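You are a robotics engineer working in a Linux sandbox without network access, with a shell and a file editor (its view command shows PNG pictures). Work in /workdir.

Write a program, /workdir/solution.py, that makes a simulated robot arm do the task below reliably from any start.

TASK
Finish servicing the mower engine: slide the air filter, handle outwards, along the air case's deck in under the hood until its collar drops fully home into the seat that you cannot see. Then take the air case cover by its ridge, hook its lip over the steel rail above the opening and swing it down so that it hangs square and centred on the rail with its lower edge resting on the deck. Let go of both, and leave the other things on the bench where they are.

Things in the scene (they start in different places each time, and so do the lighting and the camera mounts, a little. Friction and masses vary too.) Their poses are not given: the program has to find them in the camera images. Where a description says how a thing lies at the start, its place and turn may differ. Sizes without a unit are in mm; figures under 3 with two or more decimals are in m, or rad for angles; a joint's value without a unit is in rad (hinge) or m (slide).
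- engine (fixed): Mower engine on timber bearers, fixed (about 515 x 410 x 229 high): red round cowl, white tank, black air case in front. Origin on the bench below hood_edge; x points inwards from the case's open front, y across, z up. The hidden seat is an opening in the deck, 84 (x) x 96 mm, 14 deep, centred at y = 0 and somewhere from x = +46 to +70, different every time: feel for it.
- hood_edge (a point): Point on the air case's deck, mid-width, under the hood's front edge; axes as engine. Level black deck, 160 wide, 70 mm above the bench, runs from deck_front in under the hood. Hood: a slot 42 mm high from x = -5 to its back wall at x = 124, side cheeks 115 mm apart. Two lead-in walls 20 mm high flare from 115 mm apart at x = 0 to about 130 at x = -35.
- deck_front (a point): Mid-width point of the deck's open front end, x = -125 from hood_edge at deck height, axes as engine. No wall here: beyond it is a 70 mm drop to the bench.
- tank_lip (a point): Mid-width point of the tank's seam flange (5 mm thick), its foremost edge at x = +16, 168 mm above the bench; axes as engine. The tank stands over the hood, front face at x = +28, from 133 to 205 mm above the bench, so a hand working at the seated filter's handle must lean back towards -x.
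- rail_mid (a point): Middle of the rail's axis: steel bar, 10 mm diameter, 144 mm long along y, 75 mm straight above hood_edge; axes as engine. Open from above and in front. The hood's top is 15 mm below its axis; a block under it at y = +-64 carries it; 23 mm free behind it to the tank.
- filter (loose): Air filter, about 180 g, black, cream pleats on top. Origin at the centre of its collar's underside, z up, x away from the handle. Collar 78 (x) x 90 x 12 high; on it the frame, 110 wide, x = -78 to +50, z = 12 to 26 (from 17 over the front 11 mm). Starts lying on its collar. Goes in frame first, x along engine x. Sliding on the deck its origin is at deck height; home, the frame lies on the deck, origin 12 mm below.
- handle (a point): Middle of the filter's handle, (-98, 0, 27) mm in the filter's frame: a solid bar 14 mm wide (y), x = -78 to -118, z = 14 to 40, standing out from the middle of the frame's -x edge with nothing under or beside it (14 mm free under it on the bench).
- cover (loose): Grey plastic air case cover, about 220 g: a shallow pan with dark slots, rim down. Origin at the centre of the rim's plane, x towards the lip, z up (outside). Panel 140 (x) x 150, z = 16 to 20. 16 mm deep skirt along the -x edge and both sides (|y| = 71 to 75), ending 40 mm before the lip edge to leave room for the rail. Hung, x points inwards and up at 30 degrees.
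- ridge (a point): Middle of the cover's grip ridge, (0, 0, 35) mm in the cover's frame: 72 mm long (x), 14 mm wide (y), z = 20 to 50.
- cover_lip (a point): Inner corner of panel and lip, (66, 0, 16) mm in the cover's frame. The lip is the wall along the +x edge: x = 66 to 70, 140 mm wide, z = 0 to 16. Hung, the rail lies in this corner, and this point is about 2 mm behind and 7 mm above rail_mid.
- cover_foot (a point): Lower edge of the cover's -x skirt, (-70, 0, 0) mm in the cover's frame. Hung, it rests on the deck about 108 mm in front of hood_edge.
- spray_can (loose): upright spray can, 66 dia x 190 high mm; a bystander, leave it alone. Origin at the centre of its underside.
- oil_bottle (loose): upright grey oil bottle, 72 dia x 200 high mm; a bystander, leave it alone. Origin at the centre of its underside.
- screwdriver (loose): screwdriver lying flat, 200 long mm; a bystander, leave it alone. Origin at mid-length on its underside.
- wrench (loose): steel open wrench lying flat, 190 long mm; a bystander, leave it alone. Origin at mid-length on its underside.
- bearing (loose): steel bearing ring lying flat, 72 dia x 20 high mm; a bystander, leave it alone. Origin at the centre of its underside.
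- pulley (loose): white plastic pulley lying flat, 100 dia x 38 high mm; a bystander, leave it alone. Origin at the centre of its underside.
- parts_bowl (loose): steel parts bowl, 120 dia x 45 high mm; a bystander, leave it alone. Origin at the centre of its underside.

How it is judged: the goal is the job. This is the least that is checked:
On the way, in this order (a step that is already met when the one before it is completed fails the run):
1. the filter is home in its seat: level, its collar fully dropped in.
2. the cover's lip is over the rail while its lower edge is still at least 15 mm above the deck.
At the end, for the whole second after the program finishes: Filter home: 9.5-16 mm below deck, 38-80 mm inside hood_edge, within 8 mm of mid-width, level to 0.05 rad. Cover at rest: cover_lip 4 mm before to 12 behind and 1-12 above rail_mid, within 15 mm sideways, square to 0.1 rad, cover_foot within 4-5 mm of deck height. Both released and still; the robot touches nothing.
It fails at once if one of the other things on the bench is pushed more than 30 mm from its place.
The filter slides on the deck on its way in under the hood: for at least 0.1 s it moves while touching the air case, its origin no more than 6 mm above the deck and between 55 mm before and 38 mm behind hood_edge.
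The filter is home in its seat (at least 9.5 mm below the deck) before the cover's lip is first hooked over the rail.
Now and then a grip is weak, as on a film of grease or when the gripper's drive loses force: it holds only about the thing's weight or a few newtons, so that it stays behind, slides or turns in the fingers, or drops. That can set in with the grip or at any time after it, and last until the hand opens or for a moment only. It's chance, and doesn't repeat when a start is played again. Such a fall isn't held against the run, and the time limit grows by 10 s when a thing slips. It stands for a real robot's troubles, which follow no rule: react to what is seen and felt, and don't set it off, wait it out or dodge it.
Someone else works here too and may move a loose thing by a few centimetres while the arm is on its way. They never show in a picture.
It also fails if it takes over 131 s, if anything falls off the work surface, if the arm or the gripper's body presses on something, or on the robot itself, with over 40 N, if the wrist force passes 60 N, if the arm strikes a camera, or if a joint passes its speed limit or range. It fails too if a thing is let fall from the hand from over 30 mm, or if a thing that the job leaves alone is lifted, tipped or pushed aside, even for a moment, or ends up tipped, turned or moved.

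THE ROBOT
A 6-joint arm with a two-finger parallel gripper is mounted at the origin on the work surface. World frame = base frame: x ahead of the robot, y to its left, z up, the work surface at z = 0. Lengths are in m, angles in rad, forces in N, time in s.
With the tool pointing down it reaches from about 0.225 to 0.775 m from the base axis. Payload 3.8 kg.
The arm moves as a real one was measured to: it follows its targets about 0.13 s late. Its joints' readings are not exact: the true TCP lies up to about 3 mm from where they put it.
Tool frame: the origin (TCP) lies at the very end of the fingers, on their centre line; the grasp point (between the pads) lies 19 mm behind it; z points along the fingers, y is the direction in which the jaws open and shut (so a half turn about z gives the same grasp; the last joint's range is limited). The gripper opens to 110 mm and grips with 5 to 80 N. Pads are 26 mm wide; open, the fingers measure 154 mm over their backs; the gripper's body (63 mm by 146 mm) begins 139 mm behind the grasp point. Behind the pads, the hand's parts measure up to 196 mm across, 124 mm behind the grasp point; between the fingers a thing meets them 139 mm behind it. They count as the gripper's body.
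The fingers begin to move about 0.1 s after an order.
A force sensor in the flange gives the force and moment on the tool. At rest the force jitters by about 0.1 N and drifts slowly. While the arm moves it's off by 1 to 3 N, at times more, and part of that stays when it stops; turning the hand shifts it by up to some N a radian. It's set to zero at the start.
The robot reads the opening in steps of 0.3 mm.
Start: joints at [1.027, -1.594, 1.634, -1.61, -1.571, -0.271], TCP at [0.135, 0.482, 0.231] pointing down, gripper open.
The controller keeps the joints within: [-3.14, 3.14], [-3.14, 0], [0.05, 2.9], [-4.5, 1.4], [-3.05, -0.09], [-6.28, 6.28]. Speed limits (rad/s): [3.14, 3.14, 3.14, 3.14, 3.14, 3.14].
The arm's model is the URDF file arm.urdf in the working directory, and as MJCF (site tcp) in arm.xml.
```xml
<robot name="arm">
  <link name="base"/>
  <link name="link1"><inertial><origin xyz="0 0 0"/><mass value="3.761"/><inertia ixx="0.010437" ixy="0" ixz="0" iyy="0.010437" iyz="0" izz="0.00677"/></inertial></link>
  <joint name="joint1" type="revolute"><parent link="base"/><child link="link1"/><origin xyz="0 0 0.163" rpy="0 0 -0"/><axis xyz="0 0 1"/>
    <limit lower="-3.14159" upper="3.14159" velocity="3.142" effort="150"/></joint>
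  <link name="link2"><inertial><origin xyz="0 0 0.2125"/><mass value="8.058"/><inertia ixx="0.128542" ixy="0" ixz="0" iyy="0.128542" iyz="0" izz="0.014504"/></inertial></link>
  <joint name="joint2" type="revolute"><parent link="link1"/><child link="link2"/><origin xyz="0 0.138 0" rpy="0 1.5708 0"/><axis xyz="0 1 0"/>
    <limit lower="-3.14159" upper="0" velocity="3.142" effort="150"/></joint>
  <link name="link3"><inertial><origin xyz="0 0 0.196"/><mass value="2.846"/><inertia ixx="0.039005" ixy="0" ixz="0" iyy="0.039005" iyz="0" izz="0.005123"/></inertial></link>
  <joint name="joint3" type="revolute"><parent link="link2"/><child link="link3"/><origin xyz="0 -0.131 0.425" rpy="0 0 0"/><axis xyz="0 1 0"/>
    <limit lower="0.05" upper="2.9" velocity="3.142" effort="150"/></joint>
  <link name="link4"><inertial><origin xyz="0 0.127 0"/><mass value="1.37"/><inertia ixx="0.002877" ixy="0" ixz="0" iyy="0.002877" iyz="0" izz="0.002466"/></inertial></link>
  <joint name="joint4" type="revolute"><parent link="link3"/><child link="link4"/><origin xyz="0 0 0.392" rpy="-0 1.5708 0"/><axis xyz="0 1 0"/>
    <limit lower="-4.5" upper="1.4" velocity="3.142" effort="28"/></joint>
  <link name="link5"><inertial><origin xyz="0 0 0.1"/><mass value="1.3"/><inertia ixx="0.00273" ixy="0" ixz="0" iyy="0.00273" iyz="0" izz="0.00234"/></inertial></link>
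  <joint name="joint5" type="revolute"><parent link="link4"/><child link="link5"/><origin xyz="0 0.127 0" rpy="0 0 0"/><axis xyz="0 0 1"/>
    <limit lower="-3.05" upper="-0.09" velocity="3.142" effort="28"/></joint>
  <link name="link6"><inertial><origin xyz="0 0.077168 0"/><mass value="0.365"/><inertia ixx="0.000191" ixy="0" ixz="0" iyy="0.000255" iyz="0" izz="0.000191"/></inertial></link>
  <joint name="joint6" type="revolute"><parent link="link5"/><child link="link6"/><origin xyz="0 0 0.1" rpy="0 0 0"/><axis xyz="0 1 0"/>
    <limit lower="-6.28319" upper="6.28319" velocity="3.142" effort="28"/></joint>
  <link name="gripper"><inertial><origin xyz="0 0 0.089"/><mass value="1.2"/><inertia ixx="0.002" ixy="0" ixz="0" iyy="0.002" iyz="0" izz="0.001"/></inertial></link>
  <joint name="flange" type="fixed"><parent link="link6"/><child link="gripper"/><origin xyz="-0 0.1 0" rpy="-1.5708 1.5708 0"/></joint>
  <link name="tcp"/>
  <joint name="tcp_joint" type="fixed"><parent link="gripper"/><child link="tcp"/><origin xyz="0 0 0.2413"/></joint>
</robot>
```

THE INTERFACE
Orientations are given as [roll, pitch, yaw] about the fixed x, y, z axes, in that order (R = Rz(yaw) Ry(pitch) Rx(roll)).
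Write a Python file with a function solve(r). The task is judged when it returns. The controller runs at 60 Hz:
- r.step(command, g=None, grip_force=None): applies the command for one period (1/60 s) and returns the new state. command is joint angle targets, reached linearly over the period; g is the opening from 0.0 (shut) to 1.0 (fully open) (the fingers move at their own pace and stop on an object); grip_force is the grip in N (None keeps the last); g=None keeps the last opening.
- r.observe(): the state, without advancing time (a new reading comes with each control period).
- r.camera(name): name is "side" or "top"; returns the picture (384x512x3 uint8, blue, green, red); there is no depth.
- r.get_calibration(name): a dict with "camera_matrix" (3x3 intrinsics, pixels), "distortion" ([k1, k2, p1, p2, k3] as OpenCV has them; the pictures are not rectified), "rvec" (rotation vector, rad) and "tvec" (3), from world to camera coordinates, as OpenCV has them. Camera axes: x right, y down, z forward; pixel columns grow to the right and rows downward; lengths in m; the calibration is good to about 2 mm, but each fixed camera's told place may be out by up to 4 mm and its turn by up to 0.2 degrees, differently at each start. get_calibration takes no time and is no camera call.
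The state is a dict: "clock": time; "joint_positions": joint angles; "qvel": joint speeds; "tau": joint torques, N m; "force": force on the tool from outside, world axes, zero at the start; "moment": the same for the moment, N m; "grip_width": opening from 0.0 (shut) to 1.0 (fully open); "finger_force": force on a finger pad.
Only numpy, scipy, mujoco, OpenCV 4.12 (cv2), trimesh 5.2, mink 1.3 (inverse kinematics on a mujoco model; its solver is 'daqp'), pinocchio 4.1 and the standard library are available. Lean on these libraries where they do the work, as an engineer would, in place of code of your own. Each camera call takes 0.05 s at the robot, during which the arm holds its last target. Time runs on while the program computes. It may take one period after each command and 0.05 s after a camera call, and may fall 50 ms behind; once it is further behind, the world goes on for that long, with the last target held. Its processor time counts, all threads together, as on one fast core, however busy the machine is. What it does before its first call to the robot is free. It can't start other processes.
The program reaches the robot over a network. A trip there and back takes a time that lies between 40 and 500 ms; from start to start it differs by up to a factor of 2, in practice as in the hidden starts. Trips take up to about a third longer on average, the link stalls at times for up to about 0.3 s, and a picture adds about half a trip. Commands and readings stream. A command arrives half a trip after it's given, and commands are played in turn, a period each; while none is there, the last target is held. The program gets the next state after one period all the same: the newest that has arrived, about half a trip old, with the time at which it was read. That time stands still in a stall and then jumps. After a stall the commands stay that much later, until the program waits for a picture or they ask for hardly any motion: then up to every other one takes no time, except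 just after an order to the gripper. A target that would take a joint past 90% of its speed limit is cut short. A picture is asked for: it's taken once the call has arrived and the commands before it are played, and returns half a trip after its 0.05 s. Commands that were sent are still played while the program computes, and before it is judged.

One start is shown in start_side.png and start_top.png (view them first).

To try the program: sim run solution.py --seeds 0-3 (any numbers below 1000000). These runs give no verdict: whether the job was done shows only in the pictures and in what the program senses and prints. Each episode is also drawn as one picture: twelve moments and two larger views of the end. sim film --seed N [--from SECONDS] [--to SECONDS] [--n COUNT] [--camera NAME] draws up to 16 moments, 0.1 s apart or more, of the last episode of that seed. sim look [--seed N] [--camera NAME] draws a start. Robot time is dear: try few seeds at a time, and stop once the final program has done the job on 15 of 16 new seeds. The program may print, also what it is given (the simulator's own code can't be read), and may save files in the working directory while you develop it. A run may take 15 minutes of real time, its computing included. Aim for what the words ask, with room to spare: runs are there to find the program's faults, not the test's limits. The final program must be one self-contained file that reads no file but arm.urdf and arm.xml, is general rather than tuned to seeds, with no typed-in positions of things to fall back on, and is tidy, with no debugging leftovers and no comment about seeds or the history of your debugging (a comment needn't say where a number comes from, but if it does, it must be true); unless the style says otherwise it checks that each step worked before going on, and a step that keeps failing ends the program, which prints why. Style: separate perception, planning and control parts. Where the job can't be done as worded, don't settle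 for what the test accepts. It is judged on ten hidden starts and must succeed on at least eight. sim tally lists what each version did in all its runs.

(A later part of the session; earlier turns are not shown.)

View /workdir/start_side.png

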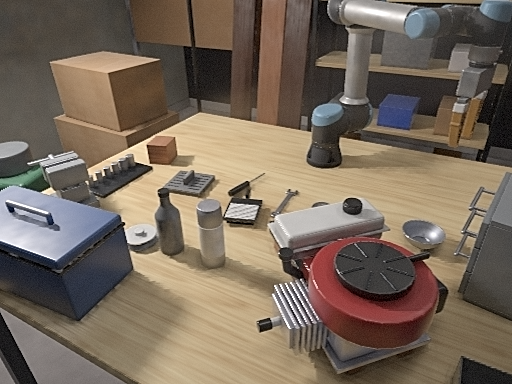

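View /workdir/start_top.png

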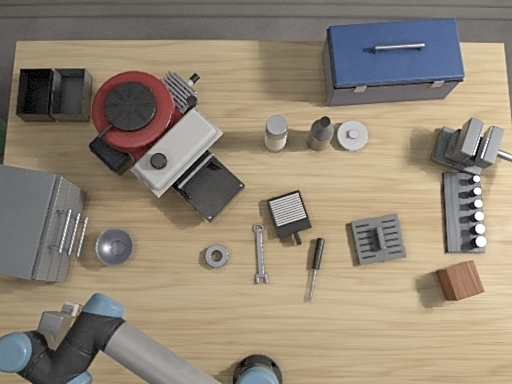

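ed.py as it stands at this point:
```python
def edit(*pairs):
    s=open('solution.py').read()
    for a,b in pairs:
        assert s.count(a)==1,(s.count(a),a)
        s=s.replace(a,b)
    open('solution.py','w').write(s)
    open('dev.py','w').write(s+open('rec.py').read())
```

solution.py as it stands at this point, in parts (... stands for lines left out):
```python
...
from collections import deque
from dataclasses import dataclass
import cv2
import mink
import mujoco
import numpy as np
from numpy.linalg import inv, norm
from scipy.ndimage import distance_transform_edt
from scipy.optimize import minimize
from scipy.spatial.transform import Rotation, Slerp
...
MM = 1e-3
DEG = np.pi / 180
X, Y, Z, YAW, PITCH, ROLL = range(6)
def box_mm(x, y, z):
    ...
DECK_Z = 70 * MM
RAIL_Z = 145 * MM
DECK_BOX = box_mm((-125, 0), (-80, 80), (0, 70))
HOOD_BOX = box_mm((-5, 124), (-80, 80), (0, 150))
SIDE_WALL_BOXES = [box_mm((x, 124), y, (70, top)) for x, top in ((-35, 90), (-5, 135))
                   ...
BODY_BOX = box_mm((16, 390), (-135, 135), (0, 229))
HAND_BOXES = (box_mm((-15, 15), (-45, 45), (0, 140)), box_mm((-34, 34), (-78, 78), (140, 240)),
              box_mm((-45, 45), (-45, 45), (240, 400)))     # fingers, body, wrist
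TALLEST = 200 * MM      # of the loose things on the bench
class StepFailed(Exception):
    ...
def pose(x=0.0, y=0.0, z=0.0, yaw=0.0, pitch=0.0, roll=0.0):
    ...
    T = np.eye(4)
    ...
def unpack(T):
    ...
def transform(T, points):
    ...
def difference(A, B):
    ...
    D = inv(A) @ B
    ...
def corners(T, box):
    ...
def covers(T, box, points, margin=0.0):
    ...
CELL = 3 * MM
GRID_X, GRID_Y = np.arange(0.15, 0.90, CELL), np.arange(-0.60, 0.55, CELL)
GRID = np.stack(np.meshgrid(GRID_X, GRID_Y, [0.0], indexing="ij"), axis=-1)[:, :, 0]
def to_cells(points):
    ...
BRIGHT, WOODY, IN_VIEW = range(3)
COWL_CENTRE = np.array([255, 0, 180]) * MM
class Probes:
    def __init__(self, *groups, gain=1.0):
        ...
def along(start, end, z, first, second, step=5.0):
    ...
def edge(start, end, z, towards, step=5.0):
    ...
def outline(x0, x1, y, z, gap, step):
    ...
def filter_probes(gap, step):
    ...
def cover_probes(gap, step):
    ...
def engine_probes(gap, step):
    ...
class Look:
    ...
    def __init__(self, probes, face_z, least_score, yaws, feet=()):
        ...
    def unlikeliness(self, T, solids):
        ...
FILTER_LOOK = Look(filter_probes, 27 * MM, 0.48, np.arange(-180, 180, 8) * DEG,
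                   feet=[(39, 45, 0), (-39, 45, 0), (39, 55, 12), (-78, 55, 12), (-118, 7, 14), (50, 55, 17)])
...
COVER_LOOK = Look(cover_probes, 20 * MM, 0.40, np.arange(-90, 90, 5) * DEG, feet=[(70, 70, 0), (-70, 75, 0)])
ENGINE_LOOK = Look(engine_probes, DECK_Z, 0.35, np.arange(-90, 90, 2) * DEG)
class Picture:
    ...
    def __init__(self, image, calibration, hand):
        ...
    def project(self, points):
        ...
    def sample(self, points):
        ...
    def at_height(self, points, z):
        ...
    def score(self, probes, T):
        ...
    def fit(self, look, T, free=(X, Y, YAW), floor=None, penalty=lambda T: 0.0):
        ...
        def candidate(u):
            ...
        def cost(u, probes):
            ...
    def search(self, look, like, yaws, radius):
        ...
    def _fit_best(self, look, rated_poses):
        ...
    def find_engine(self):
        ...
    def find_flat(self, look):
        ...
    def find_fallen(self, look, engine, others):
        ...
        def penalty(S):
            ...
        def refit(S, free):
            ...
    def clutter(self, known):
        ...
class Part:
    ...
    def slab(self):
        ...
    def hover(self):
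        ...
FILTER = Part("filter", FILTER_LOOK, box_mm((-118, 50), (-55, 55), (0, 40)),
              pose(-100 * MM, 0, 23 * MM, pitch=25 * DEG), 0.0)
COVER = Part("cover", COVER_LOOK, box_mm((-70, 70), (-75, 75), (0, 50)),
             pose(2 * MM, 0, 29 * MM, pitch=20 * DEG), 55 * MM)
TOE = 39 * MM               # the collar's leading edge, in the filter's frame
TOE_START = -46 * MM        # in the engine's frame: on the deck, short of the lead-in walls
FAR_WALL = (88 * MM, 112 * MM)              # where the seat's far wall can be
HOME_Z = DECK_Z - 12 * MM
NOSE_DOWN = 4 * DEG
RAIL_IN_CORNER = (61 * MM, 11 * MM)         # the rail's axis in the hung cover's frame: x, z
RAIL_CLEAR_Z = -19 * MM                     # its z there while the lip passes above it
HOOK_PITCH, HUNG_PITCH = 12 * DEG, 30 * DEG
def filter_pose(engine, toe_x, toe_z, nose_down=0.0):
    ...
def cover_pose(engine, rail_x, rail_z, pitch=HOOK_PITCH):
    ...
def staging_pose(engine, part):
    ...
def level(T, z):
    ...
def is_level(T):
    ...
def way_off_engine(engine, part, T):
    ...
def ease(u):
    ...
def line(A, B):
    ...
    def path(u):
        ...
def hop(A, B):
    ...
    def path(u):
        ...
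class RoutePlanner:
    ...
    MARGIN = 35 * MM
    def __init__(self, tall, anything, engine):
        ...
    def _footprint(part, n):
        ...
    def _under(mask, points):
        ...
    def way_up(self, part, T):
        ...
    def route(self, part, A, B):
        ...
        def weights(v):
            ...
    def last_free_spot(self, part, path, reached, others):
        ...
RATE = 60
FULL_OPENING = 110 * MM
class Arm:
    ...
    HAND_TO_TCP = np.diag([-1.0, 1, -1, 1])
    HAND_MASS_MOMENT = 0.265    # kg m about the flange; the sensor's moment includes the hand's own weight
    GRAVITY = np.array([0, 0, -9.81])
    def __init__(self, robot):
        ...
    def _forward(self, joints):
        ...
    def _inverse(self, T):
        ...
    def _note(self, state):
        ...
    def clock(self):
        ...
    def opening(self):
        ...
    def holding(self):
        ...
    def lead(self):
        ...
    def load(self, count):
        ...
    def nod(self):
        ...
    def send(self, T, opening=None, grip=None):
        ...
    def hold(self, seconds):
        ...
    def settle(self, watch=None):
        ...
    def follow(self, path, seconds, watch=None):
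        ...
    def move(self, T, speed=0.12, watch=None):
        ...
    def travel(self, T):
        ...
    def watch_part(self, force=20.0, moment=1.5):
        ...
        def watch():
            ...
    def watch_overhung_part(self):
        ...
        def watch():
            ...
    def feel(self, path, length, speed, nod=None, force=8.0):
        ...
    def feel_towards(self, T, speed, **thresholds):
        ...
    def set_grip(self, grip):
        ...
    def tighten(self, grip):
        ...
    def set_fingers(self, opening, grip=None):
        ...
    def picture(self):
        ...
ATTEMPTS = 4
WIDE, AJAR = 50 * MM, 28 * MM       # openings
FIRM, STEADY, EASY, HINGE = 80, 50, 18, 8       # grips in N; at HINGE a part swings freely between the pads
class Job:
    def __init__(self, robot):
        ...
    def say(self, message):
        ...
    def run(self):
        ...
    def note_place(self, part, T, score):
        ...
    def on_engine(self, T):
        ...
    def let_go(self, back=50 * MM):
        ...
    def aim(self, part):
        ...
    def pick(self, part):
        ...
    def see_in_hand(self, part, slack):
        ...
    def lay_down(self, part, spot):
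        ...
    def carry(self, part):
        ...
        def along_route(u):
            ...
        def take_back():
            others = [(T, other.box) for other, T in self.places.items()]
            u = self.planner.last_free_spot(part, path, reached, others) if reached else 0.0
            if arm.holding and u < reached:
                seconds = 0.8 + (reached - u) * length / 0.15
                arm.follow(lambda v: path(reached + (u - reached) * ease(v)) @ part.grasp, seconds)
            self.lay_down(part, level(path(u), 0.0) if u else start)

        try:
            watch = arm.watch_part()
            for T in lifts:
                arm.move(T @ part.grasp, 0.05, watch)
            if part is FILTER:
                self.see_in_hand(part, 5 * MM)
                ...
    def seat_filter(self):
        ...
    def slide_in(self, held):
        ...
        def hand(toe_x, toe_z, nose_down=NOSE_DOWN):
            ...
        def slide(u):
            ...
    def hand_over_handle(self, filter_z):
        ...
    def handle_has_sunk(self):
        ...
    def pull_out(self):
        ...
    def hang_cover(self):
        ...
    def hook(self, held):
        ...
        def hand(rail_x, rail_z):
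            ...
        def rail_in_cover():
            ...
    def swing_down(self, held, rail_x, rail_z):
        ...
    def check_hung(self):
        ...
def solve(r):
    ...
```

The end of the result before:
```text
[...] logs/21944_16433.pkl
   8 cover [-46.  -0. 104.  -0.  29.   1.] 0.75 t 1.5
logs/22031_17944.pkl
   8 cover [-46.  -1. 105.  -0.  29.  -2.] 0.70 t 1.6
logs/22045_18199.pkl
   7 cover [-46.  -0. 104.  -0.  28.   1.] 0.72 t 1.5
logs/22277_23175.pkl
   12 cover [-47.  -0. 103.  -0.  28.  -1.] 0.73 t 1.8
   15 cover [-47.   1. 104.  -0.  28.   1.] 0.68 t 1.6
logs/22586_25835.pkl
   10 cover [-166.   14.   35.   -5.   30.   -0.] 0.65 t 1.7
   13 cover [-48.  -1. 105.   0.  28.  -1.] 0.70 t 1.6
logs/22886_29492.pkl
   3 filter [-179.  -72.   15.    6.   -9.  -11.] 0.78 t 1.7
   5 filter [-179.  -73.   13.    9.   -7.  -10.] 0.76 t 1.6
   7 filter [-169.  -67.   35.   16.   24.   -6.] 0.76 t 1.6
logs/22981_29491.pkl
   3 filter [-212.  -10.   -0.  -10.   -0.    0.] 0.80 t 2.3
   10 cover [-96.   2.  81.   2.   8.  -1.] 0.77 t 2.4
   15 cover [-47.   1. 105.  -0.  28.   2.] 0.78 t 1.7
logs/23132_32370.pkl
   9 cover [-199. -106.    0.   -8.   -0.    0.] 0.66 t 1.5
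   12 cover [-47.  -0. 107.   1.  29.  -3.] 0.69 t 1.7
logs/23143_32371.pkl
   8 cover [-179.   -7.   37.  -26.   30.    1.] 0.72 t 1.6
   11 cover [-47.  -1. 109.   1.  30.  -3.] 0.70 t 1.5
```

```bash
cd /workdir; python - <<'E'
from ed import edit
edit(("self.see_in_hand(part, 5 * MM)","self.see_in_hand(part, (5 if is_level(start) else 13) * MM)"))
s=open('inj.py').read();s=s[:s.index('_find=')]+'''_ff=Picture.find_fallen
def ff(self,look,E,o):
    r=_ff(self,look,E,o);print('   found',(unpack(inv(E)@r[0])*[1e3,1e3,1e3,57,57,57]).round());return r
Picture.find_fallen=ff
'''
open('inj.py','w').write(s)
E
. mk.sh; mk ia.py "dict(filter=('drop',.75),cover=('drop',.999))";  sim run ia.py --seeds 11-12
```

```text
seed 11: ran (133.01 s, 3.04 s of it while the program computed)
  peaks (forces smoothed over 0.04 s; joint_speed as a share of its limit): {'wrist_N': 15.86, 'joint_speed': 0.47}
  printed:
       inhand 0.88 [-0.5  0.2  0.   0.3 -0.   0. ]
     14.1 s  filter, attempt 1: it slid out of the fingers
       found [-170. -211.   -0.  -26.   -0.    0.]
     31.6 s  filter, attempt 2: the grip is weak
       inhand 0.88 [-1.7  0.5  0.   0.3 -0.   0. ]
       INJECT filter
     43.4 s  filter, attempt 3: it slid out of the fingers
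       found [-208.  -13.   -0.   -8.   -0.    0.]
       inhand 0.84 [-1.2  0.5  0.  -0.3 -0.  -0. ]
       inhand 0.77 [-2.3  0.5  0.  -0.7 -0.  -0. ]
       wall 90.4
     75.7 s  the filter is home
       INJECT cover
     92.1 s  cover, attempt 1: it slid out of the fingers
       found [-104.    3.   81.    1.    9.   -0.]
       inhand 0.75 [-2.9  1.9  0.6 -0.1  0.  -0. ]
       rail False [61.1 11. ]
       foot 19.825421645555657
    131.3 s  cover off its ideal place by 0.6 mm inwards, 0.7 mm across, 0.1 deg
    131.3 s  the cover hangs on the rail
    /workdir/logs/23458_2466.pkl
seed 12: ran (107.22 s, 3.12 s of it while the program computed)
  peaks (forces smoothed over 0.04 s; joint_speed as a share of its limit): {'wrist_N': 16.75, 'joint_speed': 0.58}
  printed:
       inhand 0.76 [-0.2  3.8 -0.  -0.4 -0.  -0. ]
       INJECT filter
     17.3 s  filter, attempt 1: it slid out of the fingers
       found [-179.  -72.   15.    6.   -8.  -12.]
       inhand 0.79 [-0.7  1.7  0.3 -0.2 -0.1  0. ]
       inhand 0.70 [-1.5  0.5  0.  -0.1 -0.   0. ]
       wall 98.0
     51.2 s  the filter is home
       INJECT cover
     66.7 s  cover, attempt 1: it slid out of the fingers
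       found [-167.  -12.   36.   -7.   30.    0.]
       inhand 0.68 [ 2.9  0.7 -0.6  0.2  0.   0. ]
       rail True [60.5 13.8]
       foot 17.296617276460427
    105.5 s  cover off its ideal place by 1.3 mm inwards, -0.4 mm across, -0.0 deg
    105.5 s  the cover hangs on the rail
    /workdir/logs/23411_2465.pkl
seed 11 drawn, picture: /workdir/pics/film_31_11.png
seed 12 drawn, picture: /workdir/pics/film_31_12.png
2 run
```

```bash
cd /workdir; sed -i '/# DEV$/d' solution.py; python - <<'E'
from ed import edit
edit(("""            self.lay_down(part, level(path(u), 0.0) if u else start)
""","""            self.lay_down(part, level(path(u), 0.0) if u else start)
            if not reached and is_level(start):
                self.places[part] = start
"""))
E
sed -n '335,900p' solution.py; awk 'length>120' solution.py; python -m pyflakes solution.py
```

```text
    def clutter(self, known):
        """Masks on the bench grid of what may stand tall and of anything at all, but the known (pose, box) pairs.

        One picture gives no heights, so a thick blob counts as tall and blocks
        every place where something up to TALLEST high could look like it.
        """
        anything = (self.sample(GRID)[..., WOODY] < 0.7).astype(np.uint8)
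        for T, box in known:
            cells = to_cells(self.at_height(corners(T, box + [-12 * MM, 12 * MM]), 0.0))
            cv2.fillConvexPoly(anything, cv2.convexHull(cells[:, ::-1].astype(np.int32)), 0)
        thick = cv2.morphologyEx(anything, cv2.MORPH_OPEN, cv2.getStructuringElement(cv2.MORPH_ELLIPSE, (13, 13)))
        tall = np.zeros_like(thick)
        for z in np.linspace(0, TALLEST, 9):
            cells = to_cells(self.at_height(GRID + [0, 0, z], 0.0))
            tall |= cv2.remap(thick, cells[..., ::-1].astype(np.float32), None, cv2.INTER_NEAREST)
        return tall > 0, anything > 0


# -------------------------------------------------------------------- planning

@dataclass(eq=False)
class Part:
    name: str
    look: Look
    box: np.ndarray         # extent in its own frame
    grasp: np.ndarray       # hand pose in its own frame
    step_back: float        # how far behind the grasp the hand waits, to leave the part in view

    @property
    def slab(self):
        """Its extent without the handle's or the ridge's height."""
        return np.vstack([self.box[:2], [0.0, self.look.face_z]])

    @property
    def hover(self):
        return pose(-self.step_back) @ self.grasp @ pose(z=38 * MM)


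# The hand leans back to clear the tank and to leave the part in the top camera's view.
FILTER = Part("filter", FILTER_LOOK, box_mm((-118, 50), (-55, 55), (0, 40)),
              pose(-100 * MM, 0, 23 * MM, pitch=25 * DEG), 0.0)
COVER = Part("cover", COVER_LOOK, box_mm((-70, 70), (-75, 75), (0, 50)),
             pose(2 * MM, 0, 29 * MM, pitch=20 * DEG), 55 * MM)

TOE = 39 * MM               # the collar's leading edge, in the filter's frame
TOE_START = -46 * MM        # in the engine's frame: on the deck, short of the lead-in walls
FAR_WALL = (88 * MM, 112 * MM)              # where the seat's far wall can be
HOME_Z = DECK_Z - 12 * MM
NOSE_DOWN = 4 * DEG
RAIL_IN_CORNER = (61 * MM, 11 * MM)         # the rail's axis in the hung cover's frame: x, z
RAIL_CLEAR_Z = -19 * MM                     # its z there while the lip passes above it
HOOK_PITCH, HUNG_PITCH = 12 * DEG, 30 * DEG


def filter_pose(engine, toe_x, toe_z, nose_down=0.0):
    """The filter with its collar's leading edge at (toe_x, toe_z) in the engine's frame."""
    return engine @ pose(toe_x, 0, toe_z, pitch=-nose_down) @ pose(-TOE)


def cover_pose(engine, rail_x, rail_z, pitch=HOOK_PITCH):
    """The cover placed so that the rail's axis is at (rail_x, rail_z) in the cover's frame."""
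    return engine @ pose(z=RAIL_Z, pitch=pitch) @ pose(-rail_x, 0, -rail_z)


def staging_pose(engine, part):
    """Where a carry ends: above the deck, just in front of the part's way in."""
    if part is FILTER:
        return filter_pose(engine, TOE_START, DECK_Z + 16 * MM)
    return cover_pose(engine, 88 * MM, RAIL_CLEAR_Z)


def level(T, z):
    """Pose T made level, at height z."""
    p = unpack(T)
    return pose(p[X], p[Y], z, p[YAW])


def is_level(T):
    return T[Z, Z] > np.cos(1 * DEG)


def way_off_engine(engine, part, T):
    """Part poses that free a part lying on the air case from the hood and the rail."""
    front = transform(inv(engine) @ T, np.array([part.box[X, 1], 0, part.look.face_z]))
    if part is COVER and front[Z] > RAIL_Z:
        return [T @ pose(z=RAIL_IN_CORNER[1] - RAIL_CLEAR_Z)]
    back = max(0.0, front[X] + 12 * MM)
    drawn_back = pose(*(-back * engine[:3, X] + [0, 0, 3 * MM])) @ T
    return [drawn_back, pose(z=(15 if part is FILTER else 30) * MM) @ drawn_back]


def ease(u):
    u = np.clip(u, 0, 1)
    return u ** 3 * (10 - 15 * u + 6 * u * u)


def line(A, B):
    """The straight path from pose A to pose B, as a function of 0..1."""
    turn = Slerp([0, 1], Rotation.from_matrix([A[:3, :3], B[:3, :3]]))

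    def path(u):
        T = np.eye(4)
        T[:3, :3], T[:3, 3] = turn(np.clip(u, 0, 1)).as_matrix(), A[:3, 3] + u * (B[:3, 3] - A[:3, 3])
        return T
    return path


def hop(A, B):
    """A timed path for the empty hand: up, round the base above everything on the bench, and down."""
    bearing_a, bearing_b = (np.arctan2(T[Y, 3], T[X, 3]) for T in (A, B))
    radial = line(pose(yaw=-bearing_a) @ A, pose(yaw=-bearing_b) @ B)
    top = max(TALLEST + 40 * MM, A[Z, 3], B[Z, 3])

    def path(u):
        s = ease((u - 0.15) / 0.7)
        T = pose(yaw=bearing_a + s * (bearing_b - bearing_a)) @ radial(s)
        T[Z, 3] = A[Z, 3] + (top - A[Z, 3]) * ease(u / 0.4) + (B[Z, 3] - top) * ease((u - 0.6) / 0.4)
        return T
    return path


class RoutePlanner:
    """Level routes for a carried part: clear of tall things and, where it costs little, not above the low ones."""

    MARGIN = 35 * MM

    def __init__(self, tall, anything, engine):
        blocked = tall | covers(engine, HOOD_BOX, GRID) | covers(engine, BODY_BOX, GRID)
        clearance = (distance_transform_edt(~blocked) - distance_transform_edt(blocked)) * CELL
        self.danger = np.maximum(0, 1 - clearance / self.MARGIN) ** 2
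        room = distance_transform_edt(~anything) * CELL
        self.low = room < 10 * MM
        self.overhung = np.any([covers(engine, box, GRID, 12 * MM) for box in (DECK_BOX, HOOD_BOX, BODY_BOX)], axis=0)
        self.taken = (room < 20 * MM) | blocked | covers(engine, DECK_BOX, GRID, 20 * MM)

    @staticmethod
    def _footprint(part, n):
        return np.array(np.meshgrid(*(np.linspace(*side, n) for side in part.box[:2]), [0.0])).reshape(3, -1).T

    @staticmethod
    def _under(mask, points):
        cells = np.clip(np.rint(to_cells(points)).astype(int), 0, np.array(mask.shape) - 1)
        return mask[cells[..., 0], cells[..., 1]]

    def way_up(self, part, T):
        """Part poses that raise a part a little off the bench, first moving it out from under the engine's edges."""
        shifts = np.array([(r * np.cos(a), r * np.sin(a), 0) for r in np.arange(0, 31, 5) * MM
                           for a in np.arange(0, 360, 30) * DEG])
        points = transform(T, self._footprint(part, 15)) + shifts[:, None]
        cost = (norm(shifts, axis=1) + self._under(self.overhung, points).sum(axis=1)
                + 0.01 * self._under(self.low, points).sum(axis=1))
        shift = shifts[cost.argmin()] if self._under(self.overhung, points[0]).any() else np.zeros(3)
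        heights = (9 * MM, 30 * MM) if shift.any() else (30 * MM,)
        return [pose(*shift[:2], z) @ T for z in heights]

    def route(self, part, A, B):
        """The cheapest cubic Bezier path from part pose A to B, and its length."""
        def weights(v):
            return np.stack([3 * v * (1 - v) ** 2, 3 * v * v * (1 - v)], axis=-1)

        straight, u = line(A, B), np.linspace(0, 1, 21)
        offsets = [(x, y, 0) for x in (0, -0.05, -0.1, -0.17, 0.05) for y in (0, -0.06, 0.06)]
        bends = np.array([(a, b) for a in offsets for b in offsets])
        swept = np.array([transform(straight(v), self._footprint(part, 7)) for v in u])
        points = swept + (weights(u) @ bends)[:, :, None]
        length = norm(np.diff(points.mean(axis=2), axis=1), axis=2).sum(axis=1)
        danger = self._under(self.danger, points).max(axis=2).mean(axis=1)
        best = np.argmin(length + 5 * danger + 3 * self._under(self.low, points).mean(axis=(1, 2)))
        return (lambda v: pose(*(weights(v) @ bends[best])) @ straight(v)), length[best]

    def last_free_spot(self, part, path, reached, others):
        """The last point of a route, up to `reached`, with room on the bench to lay the part down."""
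        for u in np.linspace(reached, 0, 25):
            points = transform(level(path(u), 0.0), self._footprint(part, 15))
            if not (self._under(self.taken, points).any()
                    or any(covers(T, box, points, 15 * MM).any() for T, box in others)):
                return u
        return 0.0


# --------------------------------------------------------------------- control

RATE = 60
FULL_OPENING = 110 * MM


class Arm:
    """Streams hand poses to the robot and feels contacts through the wrist sensor.

    The moment about the jaws' axis ("nod") is the finest sense: it is positive
    under a part's weight or a push from ahead, negative under support from below
    or a pull from ahead.
    """

    HAND_TO_TCP = np.diag([-1.0, 1, -1, 1])
    HAND_MASS_MOMENT = 0.265    # kg m about the flange; the sensor's moment includes the hand's own weight
    GRAVITY = np.array([0, 0, -9.81])

    def __init__(self, robot):
        self.robot = robot
        self.kinematics = mink.Configuration(mujoco.MjModel.from_xml_path("arm.xml"))
        self.reach = mink.FrameTask("tcp", "site", position_cost=1.0, orientation_cost=1.0)
        self.limits = [mink.ConfigurationLimit(self.kinematics.model)]
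        self.readings = deque(maxlen=12)
        self.state = None
        self._note(robot.observe())
        self.joints = self.state["joint_positions"].copy()
        self.target = self.actual

    def _forward(self, joints):
        self.kinematics.update(joints)
        return self.kinematics.get_transform_frame_to_world("tcp", "site").as_matrix() @ self.HAND_TO_TCP

    def _inverse(self, T):
        self.kinematics.update(self.joints)
        self.reach.set_target(mink.SE3.from_matrix(T @ self.HAND_TO_TCP))
        for _ in range(20):
            if norm(self.reach.compute_error(self.kinematics)) < 1e-5:
                return self.kinematics.q.copy()
            velocity = mink.solve_ik(self.kinematics, [self.reach], 1.0, "daqp", 1e-9, limits=self.limits)
            self.kinematics.integrate_inplace(velocity, 1.0)
        raise StepFailed("the arm cannot reach the pose")

    def _note(self, state):
        if self.state is not None and state["clock"] == self.state["clock"]:
            return
        self.state, self.actual = state, self._forward(state["joint_positions"])
        moment = state["moment"] - self.HAND_MASS_MOMENT * np.cross(self.actual[:3, Z], -self.GRAVITY)
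        mass_centre = transform(self.actual, np.array([0, 0, 0.1]))
        self.readings.append(np.r_[state["force"], moment, mass_centre, state["clock"]])

    @property
    def clock(self):
        return self.state["clock"]

    @property
    def opening(self):
        return self.state["grip_width"] * FULL_OPENING

    @property
    def holding(self):
        """Whether the jaws stand as they do on the handle or the ridge."""
        return 5 * MM < self.opening < 17 * MM

    @property
    def lead(self):
        """How far the target is ahead of the newest reading."""
        return norm(self.target[:3, 3] - self.actual[:3, 3])

    def load(self, count):
        """Force and moment in world axes, averaged over the last readings."""
        return np.mean(list(self.readings)[-count:], axis=0)[:6]

    def nod(self):
        """The averaged moment about the jaws' axis, less what accelerating the hand takes."""
        recent = np.array(self.readings)
        acceleration = 2 * np.polyfit(recent[:, 9] - self.clock, recent[:, 6:9], 2)[0]
        moment = recent[:, 3:6].mean(axis=0) - self.HAND_MASS_MOMENT * np.cross(self.actual[:3, Z], acceleration)
        return moment @ self.actual[:3, Y]

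    def send(self, T, opening=None, grip=None):
        self.joints, self.target = self._inverse(T), T
        self._note(self.robot.step(self.joints, None if opening is None else opening / FULL_OPENING, grip))

    def hold(self, seconds):
        for _ in range(round(seconds * RATE)):
            self.send(self.target)

    def settle(self, watch=None):
        """Wait until the readings show the arm at rest at its target, or stopped short of it."""
        moving_at = self.clock
        for _ in range(3 * RATE):
            if np.abs(self.state["qvel"]).max() > 0.006:
                moving_at = self.clock
            if self.clock - moving_at > (0.08 if self.lead < 0.7 * MM else 0.8):
                return
            self.send(self.target)
            if watch:
                watch()

    def follow(self, path, seconds, watch=None):
        """Play a path; `watch` is called every period and may raise StepFailed."""
        steps = max(1, round(seconds * RATE))
        for k in range(1, steps + 1):
            self.send(path(k / steps))
            if watch:
                watch()

    def move(self, T, speed=0.12, watch=None):
        """Move smoothly along a straight line, at no more than the given mean speed."""
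        distance, angle = difference(self.target, T)
        path = line(self.target, T)
        self.follow(lambda u: path(ease(u)), max(distance / speed, angle / 0.5, np.sqrt(12 * distance), 0.2), watch)

    def travel(self, T):
        """Take the empty hand to a pose, over the top of everything."""
        distance, angle = difference(self.target, T)
        if distance < 0.1 and angle < 20 * DEG and T[Z, 3] > self.target[Z, 3] - 25 * MM:
            self.move(T)
        else:
            self.follow(hop(self.target, T), max(2.2 + 2 * distance, 2 * angle))

    def watch_part(self, force=20.0, moment=1.5):
        """A watch that fails when the held part is lost or runs into something."""
        base = self.load(8)

        def watch():
            change = self.load(4) - base
            if not self.holding:
                raise StepFailed("it slid out of the fingers")
            if norm(change[:3]) > force or norm(change[3:]) > moment:
                raise StepFailed("it ran into something")
        return watch

    def watch_overhung_part(self):
        """As watch_part, and also fails when the part's weight on the hand suddenly eases: it has swung down."""
        watch_part, usual = self.watch_part(moment=1.0), self.nod()

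        def watch():
            nonlocal usual
            watch_part()
            nod = self.nod()
            if nod < usual - 0.14:
                raise StepFailed("it turned in the fingers")
            usual += (nod - usual) / RATE
        return watch

    def feel(self, path, length, speed, nod=None, force=8.0):
        """Creep along a path until the nod changes by `nod` (signed) or the force by `force`.

        Returns the fraction of the path at which it did, with the arm taken back
        there, or None. The target is kept close to the late readings, which bounds
        the overshoot when the link stalls.
        """
        self.settle()
        base, sent, u, waited = self.load(5), [(0.0, self.target[:3, 3])], 0.0, 0
        while waited < 1.5 * RATE:
            if u < 1 and self.lead < 0.6 * speed + 0.5 * MM:
                u, waited = min(1.0, u + speed / length / RATE), 0
                sent.append((u, path(u)[:3, 3]))
            elif u >= 1 and self.lead < 0.7 * MM:
                return None
            else:
                waited += 1
            self.send(path(u))
            change = self.load(3) - base
            if norm(change[:3]) > force or (nod and change[3:] @ self.actual[:3, Y] / nod > 1):
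                break
        touch = min(sent, key=lambda s: norm(s[1] - self.actual[:3, 3]))[0]
        self.follow(lambda v: path(u + (touch - u) * ease(v)), 0.2)
        return touch

    def feel_towards(self, T, speed, **thresholds):
        """Creep straight towards a pose. Returns whether something was touched on the way."""
        length = max(difference(self.target, T)[0], MM)
        return self.feel(line(self.target, T), length, speed, **thresholds) is not None

    def set_grip(self, grip):
        self.send(self.target, 0.0, grip)

    def tighten(self, grip):
        """Raise the grip. Returns whether the pads' force has followed."""
        self.set_grip(grip)
        for _ in range(int(1.2 * RATE)):
            if self.state["finger_force"] > 0.7 * grip:
                return True
            self.send(self.target)
        return False

    def set_fingers(self, opening, grip=None):
        """Order an opening and wait until the fingers have stopped."""
        before, widths = self.opening, deque(maxlen=8)
        self.send(self.target, opening, grip)
        for _ in range(int(2.5 * RATE)):
            clock = self.clock
            self.send(self.target)
            if self.clock > clock:
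                widths.append(self.opening)
            stopped = abs(self.opening - before) > 1 * MM and len(widths) == 8 and np.ptp(widths) < 0.4 * MM
            if stopped or abs(self.opening - opening) < 1.5 * MM:
                return

    def picture(self):
        """A picture from above, taken with the arm at rest at its target."""
        self.hold(0.15)
        image = self.robot.camera("top")
        self._note(self.robot.observe())
        return Picture(image, self.robot.get_calibration("top"), self.target)


# ------------------------------------------------------------------------ task

ATTEMPTS = 4
WIDE, AJAR = 50 * MM, 28 * MM       # openings
FIRM, STEADY, EASY, HINGE = 80, 50, 18, 8       # grips in N; at HINGE a part swings freely between the pads


class Job:
    def __init__(self, robot):
        self.arm = Arm(robot)
        self.lookout = self.arm.target
        picture = self.arm.picture()
        self.engine = picture.find_engine()
        self.places = {}            # where each part that isn't fitted yet was last known to lie
        for part in (FILTER, COVER):
            self.note_place(part, *picture.find_flat(part.look))
        known = [(T, part.box) for part, T in self.places.items()]
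        known += [(self.engine, box) for box in (DECK_BOX, HOOD_BOX, BODY_BOX)]
        self.planner = RoutePlanner(*picture.clutter(known), self.engine)

    def say(self, message):
        print(f"{self.arm.clock:5.1f} s  {message}")

    def run(self):
        for part, install in ((FILTER, self.seat_filter), (COVER, self.hang_cover)):
            for attempt in range(1, ATTEMPTS + 1):
                try:
                    self.pick(part)
                    install()
                    break
                except StepFailed as why:
                    self.say(f"{part.name}, attempt {attempt}: {why}")
            else:
                raise StepFailed(f"the {part.name} could not be fitted in {ATTEMPTS} attempts")

    # Fetching a part

    def note_place(self, part, T, score):
        if score < part.look.least_score:
            raise StepFailed(f"the {part.name} is nowhere to be seen the right way up")
        self.places[part] = T

    def on_engine(self, T):
        return T[Z, 3] > DECK_Z / 2 and covers(self.engine, DECK_BOX, T[:3, 3], 20 * MM)

    def let_go(self, back=50 * MM):
        self.arm.set_fingers(WIDE)
        self.arm.move(self.arm.target @ pose(z=back))

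    def aim(self, part):
        """Bring the hand above the part and look again until it lies where the hand expects it."""
        arm = self.arm
        arm.send(arm.target, WIDE)
        for _ in range(4):
            if part not in self.places:
                arm.travel(self.lookout)
                picture = arm.picture()
                others = [(picture.fit(other.look, T)[0], other.slab) for other, T in self.places.items()]
                self.note_place(part, *picture.find_fallen(part.look, self.engine, others))
            expected = self.places.pop(part)
            if expected[Z, Z] < np.cos(45 * DEG):
                raise StepFailed("it lies too steeply to be picked up")
            arm.travel(expected @ part.hover @ pose(z=0.0 if is_level(expected) else 20 * MM))
            T, score = arm.picture().search(part.look, expected, np.arange(-40, 41, 5) * DEG, 80 * MM)
            if score >= part.look.least_score:
                self.places[part] = T
                distance, angle = difference(T, expected)
                if distance < 8 * MM and angle < 5 * DEG:
                    return T
                self.say(f"the {part.name} has moved by {distance / MM:.0f} mm")
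        raise StepFailed("it is not where it was seen")

    def pick(self, part):
        arm = self.arm
        T = self.aim(part)
        grasp = T @ part.grasp
        arm.move(grasp @ pose(z=30 * MM))
        if part is COVER and not is_level(T):
            # The height of a cover that lies askew is uncertain: find its panel with the fingertips.
            arm.feel_towards(grasp @ pose(z=-18 * MM), 7 * MM, force=4.0)
            arm.move(arm.target @ pose(z=5 * MM))
        elif arm.feel_towards(grasp, 11 * MM, force=6.0):
            arm.move(arm.target @ pose(z=3 * MM))
        if abs(transform(inv(grasp), arm.target[:3, 3])[Z]) < 16 * MM:
            arm.set_fingers(0.0, EASY)
        if not arm.holding:
            self.let_go()
            del self.places[part]
            raise StepFailed("the fingers did not close on its grip")
        if not arm.tighten(FIRM):
            self.let_go()
            raise StepFailed("the grip is weak")
        self.places[part] = arm.target @ inv(part.grasp)

    def see_in_hand(self, part, slack):
        """The hand's pose in the held part's frame, as the camera sees it.

        The camera's own error is in it, and cancels against that in the engine's pose.
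        A part that has slid or drooped shows up more than `slack` ahead or behind.
        """
        expected = self.arm.target @ inv(part.grasp)
        picture = self.arm.picture()
        if not self.arm.holding:
            raise StepFailed("it slid out of the fingers")
        T, score = picture.search(part.look, expected, [0.0], 30 * MM)
        x, y, _, yaw, _, _ = unpack(inv(expected) @ T)
        if score < part.look.least_score or abs(x) > slack or abs(y) > 19 * MM or abs(yaw) > 5 * DEG:
            raise StepFailed("it has shifted in the fingers")
        return inv(T) @ self.arm.target

    def lay_down(self, part, spot):
        """Put a part that may dangle from the fingers down at `spot`, or just open the hand if it is gone."""
        arm = self.arm
        if arm.holding:
            arm.set_grip(STEADY)
            grasp = spot @ part.grasp
            if part is FILTER and arm.target[Z, 3] > grasp[Z, 3] + 70 * MM:
                # Draw back first, so that a dangling nose slides out instead of digging in.
                arm.move(spot @ pose(-40 * MM, 0, 65 * MM) @ part.grasp)
            if arm.target[Z, 3] > grasp[Z, 3] + 25 * MM:
                arm.move(pose(z=25 * MM) @ grasp, 0.06)
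            arm.set_grip(HINGE if part is FILTER else EASY)
            arm.feel_towards(grasp, 12 * MM)
        if arm.holding:
            self.places[part] = spot
        self.let_go()

    def carry(self, part):
        """Bring the picked part to its staging pose, or lay it down again if the grip gives.

        Returns the hand's pose in the part's frame, and a function that takes the part back.
        """
        arm, start, goal = self.arm, self.places.pop(part), staging_pose(self.engine, part)
        if self.on_engine(start):
            lifts = way_off_engine(self.engine, part, start)
            path, length = line(lifts[-1], goal), difference(lifts[-1], goal)[0]
        else:
            lifts = self.planner.way_up(part, start)
            raised = level(lifts[-1], max(goal[Z, 3], lifts[-1][Z, 3])) @ pose(pitch=unpack(goal)[PITCH])
            path, length = self.planner.route(part, raised, goal)
            start = pose(*(lifts[-1] - start)[:2, 3]) @ start
        reached = 0.0

        def along_route(u):
            nonlocal reached
            reached = ease(u)
            return path(reached) @ part.grasp

        def take_back():
            others = [(T, other.box) for other, T in self.places.items()]
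            u = self.planner.last_free_spot(part, path, reached, others) if reached else 0.0
            if arm.holding and u < reached:
                seconds = 0.8 + (reached - u) * length / 0.15
                arm.follow(lambda v: path(reached + (u - reached) * ease(v)) @ part.grasp, seconds)
            self.lay_down(part, level(path(u), 0.0) if u else start)
            if not reached and is_level(start):
                self.places[part] = start

        try:
            watch = arm.watch_part()
            for T in lifts:
                arm.move(T @ part.grasp, 0.05, watch)
            if part is FILTER:
                self.see_in_hand(part, (5 if is_level(start) else 13) * MM)
                arm.hold(0.25)
                watch = arm.watch_overhung_part()
            arm.move(path(0.0) @ part.grasp, watch=watch)
            arm.follow(along_route, 1.2 + length / 0.25, watch)
            return self.see_in_hand(part, 13 * MM), take_back
        except StepFailed:
            take_back()
            raise

    # The filter

    def seat_filter(self):
```

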